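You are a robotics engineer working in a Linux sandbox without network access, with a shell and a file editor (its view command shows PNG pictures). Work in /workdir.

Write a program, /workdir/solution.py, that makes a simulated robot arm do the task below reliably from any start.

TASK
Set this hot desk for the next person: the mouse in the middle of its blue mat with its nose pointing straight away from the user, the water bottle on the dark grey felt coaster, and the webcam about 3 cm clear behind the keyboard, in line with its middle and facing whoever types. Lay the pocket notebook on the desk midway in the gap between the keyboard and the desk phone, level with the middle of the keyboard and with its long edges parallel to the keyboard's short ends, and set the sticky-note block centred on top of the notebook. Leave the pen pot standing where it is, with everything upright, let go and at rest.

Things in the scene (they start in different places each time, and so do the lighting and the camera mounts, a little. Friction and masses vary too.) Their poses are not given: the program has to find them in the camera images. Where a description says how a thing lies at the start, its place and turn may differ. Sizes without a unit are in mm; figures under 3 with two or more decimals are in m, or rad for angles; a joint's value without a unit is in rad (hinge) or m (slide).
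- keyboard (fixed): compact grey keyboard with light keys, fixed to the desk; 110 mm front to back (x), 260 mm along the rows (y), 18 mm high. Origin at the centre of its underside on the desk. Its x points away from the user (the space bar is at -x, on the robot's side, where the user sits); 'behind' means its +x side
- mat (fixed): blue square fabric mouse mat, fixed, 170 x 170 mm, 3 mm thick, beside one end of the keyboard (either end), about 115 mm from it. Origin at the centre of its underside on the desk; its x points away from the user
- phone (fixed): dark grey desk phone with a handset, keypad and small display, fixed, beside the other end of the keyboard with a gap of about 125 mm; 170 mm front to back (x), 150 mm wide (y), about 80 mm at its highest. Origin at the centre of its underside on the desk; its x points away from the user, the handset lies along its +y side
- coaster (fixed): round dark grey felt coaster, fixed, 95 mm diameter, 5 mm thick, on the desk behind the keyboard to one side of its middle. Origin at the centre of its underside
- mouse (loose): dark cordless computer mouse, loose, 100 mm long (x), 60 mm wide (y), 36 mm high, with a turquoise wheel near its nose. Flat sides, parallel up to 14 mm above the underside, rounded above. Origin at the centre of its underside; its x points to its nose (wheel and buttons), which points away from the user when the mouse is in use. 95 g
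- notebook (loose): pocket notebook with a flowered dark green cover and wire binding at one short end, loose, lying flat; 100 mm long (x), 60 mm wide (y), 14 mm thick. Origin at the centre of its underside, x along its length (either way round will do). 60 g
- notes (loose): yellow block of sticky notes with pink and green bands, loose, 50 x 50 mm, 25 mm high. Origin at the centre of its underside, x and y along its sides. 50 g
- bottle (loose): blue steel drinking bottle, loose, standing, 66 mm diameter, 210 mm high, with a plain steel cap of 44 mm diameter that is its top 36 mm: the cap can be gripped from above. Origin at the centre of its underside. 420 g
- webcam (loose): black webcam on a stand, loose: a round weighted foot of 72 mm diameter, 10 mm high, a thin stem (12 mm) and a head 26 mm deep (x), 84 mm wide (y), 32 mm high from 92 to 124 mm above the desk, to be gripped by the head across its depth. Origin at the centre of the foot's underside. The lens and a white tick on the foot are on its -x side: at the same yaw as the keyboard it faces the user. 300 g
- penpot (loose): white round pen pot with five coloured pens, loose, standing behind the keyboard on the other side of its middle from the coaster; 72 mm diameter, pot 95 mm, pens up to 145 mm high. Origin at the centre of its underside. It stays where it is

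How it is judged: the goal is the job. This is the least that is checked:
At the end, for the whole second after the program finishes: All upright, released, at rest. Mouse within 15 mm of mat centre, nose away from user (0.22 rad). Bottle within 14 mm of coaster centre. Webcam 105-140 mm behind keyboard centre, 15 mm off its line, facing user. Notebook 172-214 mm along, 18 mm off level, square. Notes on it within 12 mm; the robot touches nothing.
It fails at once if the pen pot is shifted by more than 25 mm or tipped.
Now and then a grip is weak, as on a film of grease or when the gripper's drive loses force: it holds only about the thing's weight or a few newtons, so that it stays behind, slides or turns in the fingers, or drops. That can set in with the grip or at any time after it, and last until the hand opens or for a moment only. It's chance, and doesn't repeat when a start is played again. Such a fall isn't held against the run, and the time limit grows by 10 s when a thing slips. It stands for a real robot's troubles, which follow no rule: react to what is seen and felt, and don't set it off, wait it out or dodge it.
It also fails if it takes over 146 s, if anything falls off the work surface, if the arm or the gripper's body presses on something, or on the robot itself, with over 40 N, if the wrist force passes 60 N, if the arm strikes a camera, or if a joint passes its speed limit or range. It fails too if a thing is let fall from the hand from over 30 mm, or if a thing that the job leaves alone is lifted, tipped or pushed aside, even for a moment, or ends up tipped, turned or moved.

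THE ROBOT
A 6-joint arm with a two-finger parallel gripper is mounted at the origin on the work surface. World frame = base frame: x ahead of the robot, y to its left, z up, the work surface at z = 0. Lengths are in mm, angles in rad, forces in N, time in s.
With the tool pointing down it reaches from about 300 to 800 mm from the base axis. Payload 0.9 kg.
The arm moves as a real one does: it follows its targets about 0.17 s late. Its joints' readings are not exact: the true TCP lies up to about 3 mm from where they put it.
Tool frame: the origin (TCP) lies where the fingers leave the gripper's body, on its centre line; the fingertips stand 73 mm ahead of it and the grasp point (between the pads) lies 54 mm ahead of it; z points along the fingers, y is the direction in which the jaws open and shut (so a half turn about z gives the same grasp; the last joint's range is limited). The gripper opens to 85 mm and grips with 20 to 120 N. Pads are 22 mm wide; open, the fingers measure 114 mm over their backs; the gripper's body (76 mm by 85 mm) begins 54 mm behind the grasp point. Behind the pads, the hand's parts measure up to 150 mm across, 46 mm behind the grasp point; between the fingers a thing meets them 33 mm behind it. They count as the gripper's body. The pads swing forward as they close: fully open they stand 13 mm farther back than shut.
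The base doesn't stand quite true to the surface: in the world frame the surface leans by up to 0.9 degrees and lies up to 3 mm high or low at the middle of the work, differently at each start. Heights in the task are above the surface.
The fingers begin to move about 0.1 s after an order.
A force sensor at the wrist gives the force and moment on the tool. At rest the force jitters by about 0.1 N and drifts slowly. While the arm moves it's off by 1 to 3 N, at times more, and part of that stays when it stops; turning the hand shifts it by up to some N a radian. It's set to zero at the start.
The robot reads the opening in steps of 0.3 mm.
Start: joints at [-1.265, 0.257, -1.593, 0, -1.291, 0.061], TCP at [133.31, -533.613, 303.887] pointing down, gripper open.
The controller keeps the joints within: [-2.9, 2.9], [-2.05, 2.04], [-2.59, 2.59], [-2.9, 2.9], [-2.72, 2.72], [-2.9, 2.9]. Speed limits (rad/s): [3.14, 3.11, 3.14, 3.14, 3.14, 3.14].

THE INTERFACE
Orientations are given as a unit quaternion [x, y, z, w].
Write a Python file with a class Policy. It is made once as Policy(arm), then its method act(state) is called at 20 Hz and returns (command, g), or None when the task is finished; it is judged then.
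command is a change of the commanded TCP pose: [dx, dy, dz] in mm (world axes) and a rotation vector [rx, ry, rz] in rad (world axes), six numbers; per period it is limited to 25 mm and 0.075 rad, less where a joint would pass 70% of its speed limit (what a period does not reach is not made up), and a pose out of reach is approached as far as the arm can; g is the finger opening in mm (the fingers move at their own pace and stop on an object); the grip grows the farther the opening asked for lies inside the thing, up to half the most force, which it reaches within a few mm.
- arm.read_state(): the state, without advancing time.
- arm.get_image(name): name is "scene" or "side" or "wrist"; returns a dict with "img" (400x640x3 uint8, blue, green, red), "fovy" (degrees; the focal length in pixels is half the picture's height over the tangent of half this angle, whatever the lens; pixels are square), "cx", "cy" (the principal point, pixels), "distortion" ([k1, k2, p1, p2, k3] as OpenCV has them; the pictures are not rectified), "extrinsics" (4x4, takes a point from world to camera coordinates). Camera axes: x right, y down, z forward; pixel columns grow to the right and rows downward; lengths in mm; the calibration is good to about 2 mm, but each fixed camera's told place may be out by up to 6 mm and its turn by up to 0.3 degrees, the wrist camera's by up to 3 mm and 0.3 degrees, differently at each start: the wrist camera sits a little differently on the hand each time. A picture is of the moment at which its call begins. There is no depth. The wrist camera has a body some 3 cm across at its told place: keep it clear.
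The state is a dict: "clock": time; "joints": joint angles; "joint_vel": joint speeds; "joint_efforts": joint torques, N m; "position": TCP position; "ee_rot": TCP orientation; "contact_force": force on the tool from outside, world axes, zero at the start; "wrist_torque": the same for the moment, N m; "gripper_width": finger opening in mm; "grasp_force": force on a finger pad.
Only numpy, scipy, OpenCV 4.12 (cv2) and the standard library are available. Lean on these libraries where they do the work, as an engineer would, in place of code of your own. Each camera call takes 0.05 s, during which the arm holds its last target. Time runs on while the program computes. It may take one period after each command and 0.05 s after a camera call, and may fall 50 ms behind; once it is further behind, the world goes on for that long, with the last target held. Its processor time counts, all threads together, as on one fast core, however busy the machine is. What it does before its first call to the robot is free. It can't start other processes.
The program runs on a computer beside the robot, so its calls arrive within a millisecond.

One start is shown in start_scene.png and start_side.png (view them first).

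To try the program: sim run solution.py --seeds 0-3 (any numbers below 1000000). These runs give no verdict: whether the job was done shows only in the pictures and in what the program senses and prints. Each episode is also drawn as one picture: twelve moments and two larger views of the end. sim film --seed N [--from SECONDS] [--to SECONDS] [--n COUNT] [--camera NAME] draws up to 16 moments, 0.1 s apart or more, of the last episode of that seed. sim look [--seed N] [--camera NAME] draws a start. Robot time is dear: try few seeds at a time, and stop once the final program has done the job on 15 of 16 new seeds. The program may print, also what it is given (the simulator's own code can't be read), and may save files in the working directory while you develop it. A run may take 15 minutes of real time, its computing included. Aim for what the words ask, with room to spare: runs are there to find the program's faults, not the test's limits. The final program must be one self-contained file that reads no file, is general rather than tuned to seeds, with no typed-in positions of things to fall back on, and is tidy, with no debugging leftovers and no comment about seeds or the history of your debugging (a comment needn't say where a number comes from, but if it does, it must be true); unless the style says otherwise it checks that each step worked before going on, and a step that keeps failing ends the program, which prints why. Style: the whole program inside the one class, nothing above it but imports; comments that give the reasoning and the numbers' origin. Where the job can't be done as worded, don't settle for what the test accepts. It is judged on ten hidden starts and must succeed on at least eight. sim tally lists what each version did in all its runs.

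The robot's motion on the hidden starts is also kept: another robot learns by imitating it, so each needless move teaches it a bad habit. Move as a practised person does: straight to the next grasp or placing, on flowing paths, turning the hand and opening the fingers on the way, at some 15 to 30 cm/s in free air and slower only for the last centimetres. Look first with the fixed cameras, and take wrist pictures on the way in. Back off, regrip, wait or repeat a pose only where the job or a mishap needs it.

View /workdir/start_scene.png

View /workdir/start_side.png

```bash
cd /workdir; ls -la; sim --help; sim run --help; sim look --help; sim film --help; nproc; python3 -V
```

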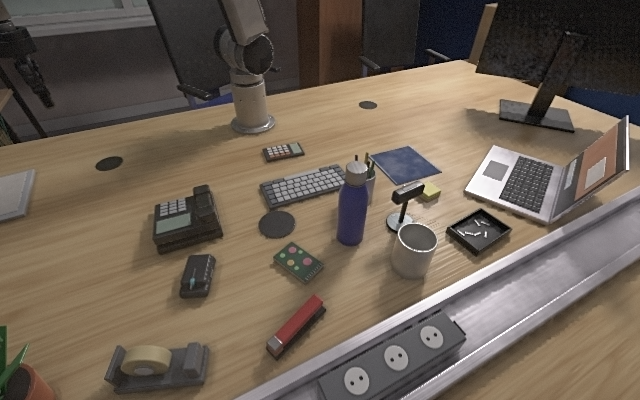

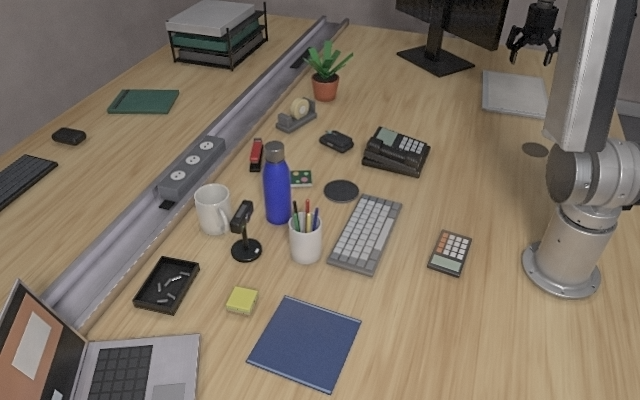

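```text
total 732
drwxr-xr-x  3 agent agent   4096 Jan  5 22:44 .
drwxr-xr-x 23 root  root    4096 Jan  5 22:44 ..
drwxr-xr-x  2 agent agent   4096 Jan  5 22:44 pics
-rw-r--r--  1 agent agent 375551 Jan  1  1970 start_scene.png
-rw-r--r--  1 agent agent 356948 Jan  1  1970 start_side.png
usage: sim [-h] {run,look,film,tally} ...

positional arguments:
  {run,look,film,tally}

options:
  -h, --help            show this help message and exit
usage: sim run [-h] [--seeds SEEDS] [--film] program

positional arguments:
  program

options:
  -h, --help     show this help message and exit
  --seeds SEEDS
  --film
usage: sim look [-h] [--seed SEED] [--camera CAMERA]

options:
  -h, --help       show this help message and exit
  --seed SEED
  --camera CAMERA
usage: sim film [-h] [--seed SEED] [--from START] [--to STOP] [--n N]
                [--camera CAMERA]

options:
  -h, --help       show this help message and exit
  --seed SEED
  --from START
  --to STOP
  --n N
  --camera CAMERA
4
Python 3.13.15
```

```bash
cd /workdir; ls pics; time sim look --seed 1; sim look --seed 2 --camera wrist; sim tally; ls pics; python3 -c "import cv2,scipy,numpy;print(cv2.__version__,scipy.__version__,numpy.__version__)"; pip list 2>/dev/null
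```

```text
picture: /workdir/pics/look_1.png
picture: /workdir/pics/look_2.png
no runs yet
look_1.png
look_2.png
4.12.0 1.16.1 2.3.5

real	0m1.844s
user	0m0.020s
sys	0m0.014s
```

View /workdir/pics/look_1.png

View /workdir/pics/look_2.png

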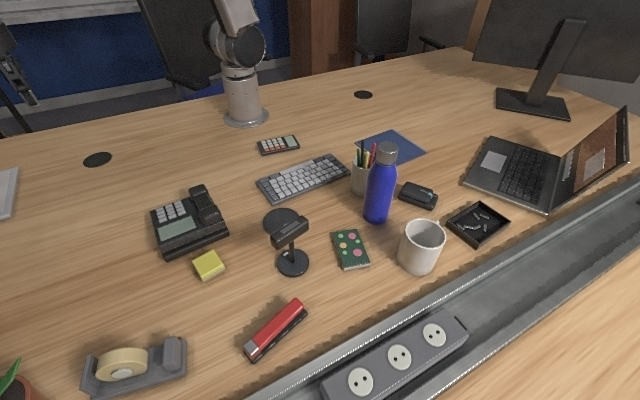

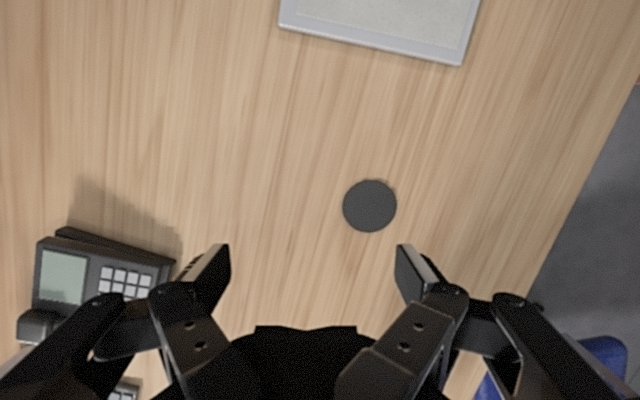

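```bash
cd /workdir; mkdir -p dev data; cat > dev/grab.py <<'E'
import pickle, numpy as np, time
class Policy:
    def __init__(s, arm): s.arm=arm
    def act(s, st):
        d={n:s.arm.get_image(n) for n in ("scene","side","wrist")}
        d['state']=st
        fn='/workdir/data/g_%d.pkl'%(int(d['scene']['img'].astype(np.int64).sum()))
        pickle.dump(d,open(fn,'wb')); print('FILE',fn)
        np.set_printoptions(precision=4,suppress=True)
        print(st)
        for n in ("scene","side","wrist"):
            print(n,{k:v for k,v in d[n].items() if k not in('img','extrinsics')}); print(np.linalg.inv(d[n]['extrinsics']))
        return None
E
time sim run dev/grab.py --seeds 0-1; ls data pics
```

```text
seed 0: ran (1.45 s)
  peaks (forces smoothed over 0.04 s; joint_speed as a share of its limit): {'wrist_N': 0.07, 'joint_speed': 0.0}
  printed:
    FILE /workdir/data/g_78325985.pkl
    {'clock': 0.0, 'joints': array([-1.2654,  0.2577, -1.5939,  0.0001, -1.2911,  0.0606]), 'joint_vel': array([ 0.0005, -0.0006, -0.0009, -0.0004, -0.0016, -0.0002]), 'joint_efforts': array([ -0.0354, -20.3291,  16.7824,  -0.6282,  -0.007 ,   0.018 ]), 'position': array([ 133.2588, -533.3972,  303.3485]), 'ee_rot': array([ 0.7881, -0.6155, -0.0004, -0.0003]), 'contact_force': array([0., 0., 0.]), 'wrist_torque': array([-0.0001, -0.0011,  0.0007]), 'grasp_force': 0.0, 'gripper_width': 85.48400000000001}
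    scene {'fovy': 67.37768794549024, 'cx': 318.6520540428642, 'cy': 197.31482732063182, 'distortion': array([-0.0047,  0.    ,  0.    ,  0.    ,  0.    ])}
    [[   0.43      0.6515   -0.625  1045.8137]
     [   0.9028   -0.3017    0.3065 -232.6189]
     [   0.0111   -0.6961   -0.7179  599.819 ]
     [   0.        0.        0.        1.    ]]
    side {'fovy': 46.11716857910762, 'cx': 319.9161785036981, 'cy': 205.8632447642615, 'distortion': array([-0.0741,  0.    ,  0.    ,  0.    ,  0.    ])}
    [[ -0.9408  -0.2218   0.2563 271.2056]
     [ -0.3387   0.5858  -0.7363 840.6555]
     [  0.0131  -0.7795  -0.6262 752.0903]
     [  0.       0.       0.       1.    ]]
    wrist {'fovy': 71.98119823603858, 'cx': 321.00805294682254, 'cy': 196.67582383359547, 'distortion': array([-0.0085,  0.    ,  0.    ,  0.    ,  0.    ])}
    [[  -0.9701   -0.2341   -0.0644  144.1679]
     [  -0.2428    0.9349    0.2588 -600.6798]
     [  -0.0004    0.2667   -0.9638  372.075 ]
     [   0.        0.        0.        1.    ]]
seed 1: ran (1.45 s)
  peaks (forces smoothed over 0.04 s; joint_speed as a share of its limit): {'wrist_N': 0.02, 'joint_speed': 0.0}
  printed:
    FILE /workdir/data/g_79040620.pkl
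    {'clock': 0.0, 'joints': array([-1.2654,  0.2577, -1.594 ,  0.0001, -1.2911,  0.0606]), 'joint_vel': array([-0.0002,  0.0002,  0.0001,  0.0002,  0.0009,  0.0013]), 'joint_efforts': array([  0.2912, -20.5075,  12.9097,  -0.593 ,   0.0327,   0.042 ]), 'position': array([ 133.2525, -533.3918,  303.3358]), 'ee_rot': array([ 0.7881, -0.6155, -0.0004, -0.0003]), 'contact_force': array([0., 0., 0.]), 'wrist_torque': array([0.013 , 0.0086, 0.0049]), 'grasp_force': 0.0, 'gripper_width': 85.48400000000001}
    scene {'fovy': 67.37768794549024, 'cx': 318.6520540428642, 'cy': 197.31482732063182, 'distortion': array([-0.0047,  0.    ,  0.    ,  0.    ,  0.    ])}
    [[   0.4695    0.602    -0.6459 1055.3675]
     [   0.8829   -0.3192    0.3443 -248.5589]
     [   0.0011   -0.732    -0.6813  554.8029]
     [   0.        0.        0.        1.    ]]
    side {'fovy': 46.11716857910762, 'cx': 319.9161785036981, 'cy': 205.8632447642615, 'distortion': array([-0.0741,  0.    ,  0.    ,  0.    ,  0.    ])}
    [[ -0.9507  -0.1914   0.244  279.9972]
     [ -0.31     0.5987  -0.7386 861.8574]
     [ -0.0047  -0.7778  -0.6285 759.4342]
     [  0.       0.       0.       1.    ]]
    wrist {'fovy': 71.98119823603858, 'cx': 321.00805294682254, 'cy': 196.67582383359547, 'distortion': array([-0.0085,  0.    ,  0.    ,  0.    ,  0.    ])}
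    [[  -0.9701   -0.2341   -0.0644  144.1644]
     [  -0.2428    0.9349    0.2588 -600.6769]
     [  -0.0004    0.2667   -0.9638  372.0638]
     [   0.        0.        0.        1.    ]]
2 run
data:
g_78325985.pkl
g_79040620.pkl

pics:
look_1.png
look_2.png

real	0m3.041s
user	0m0.035s
sys	0m0.010s
```

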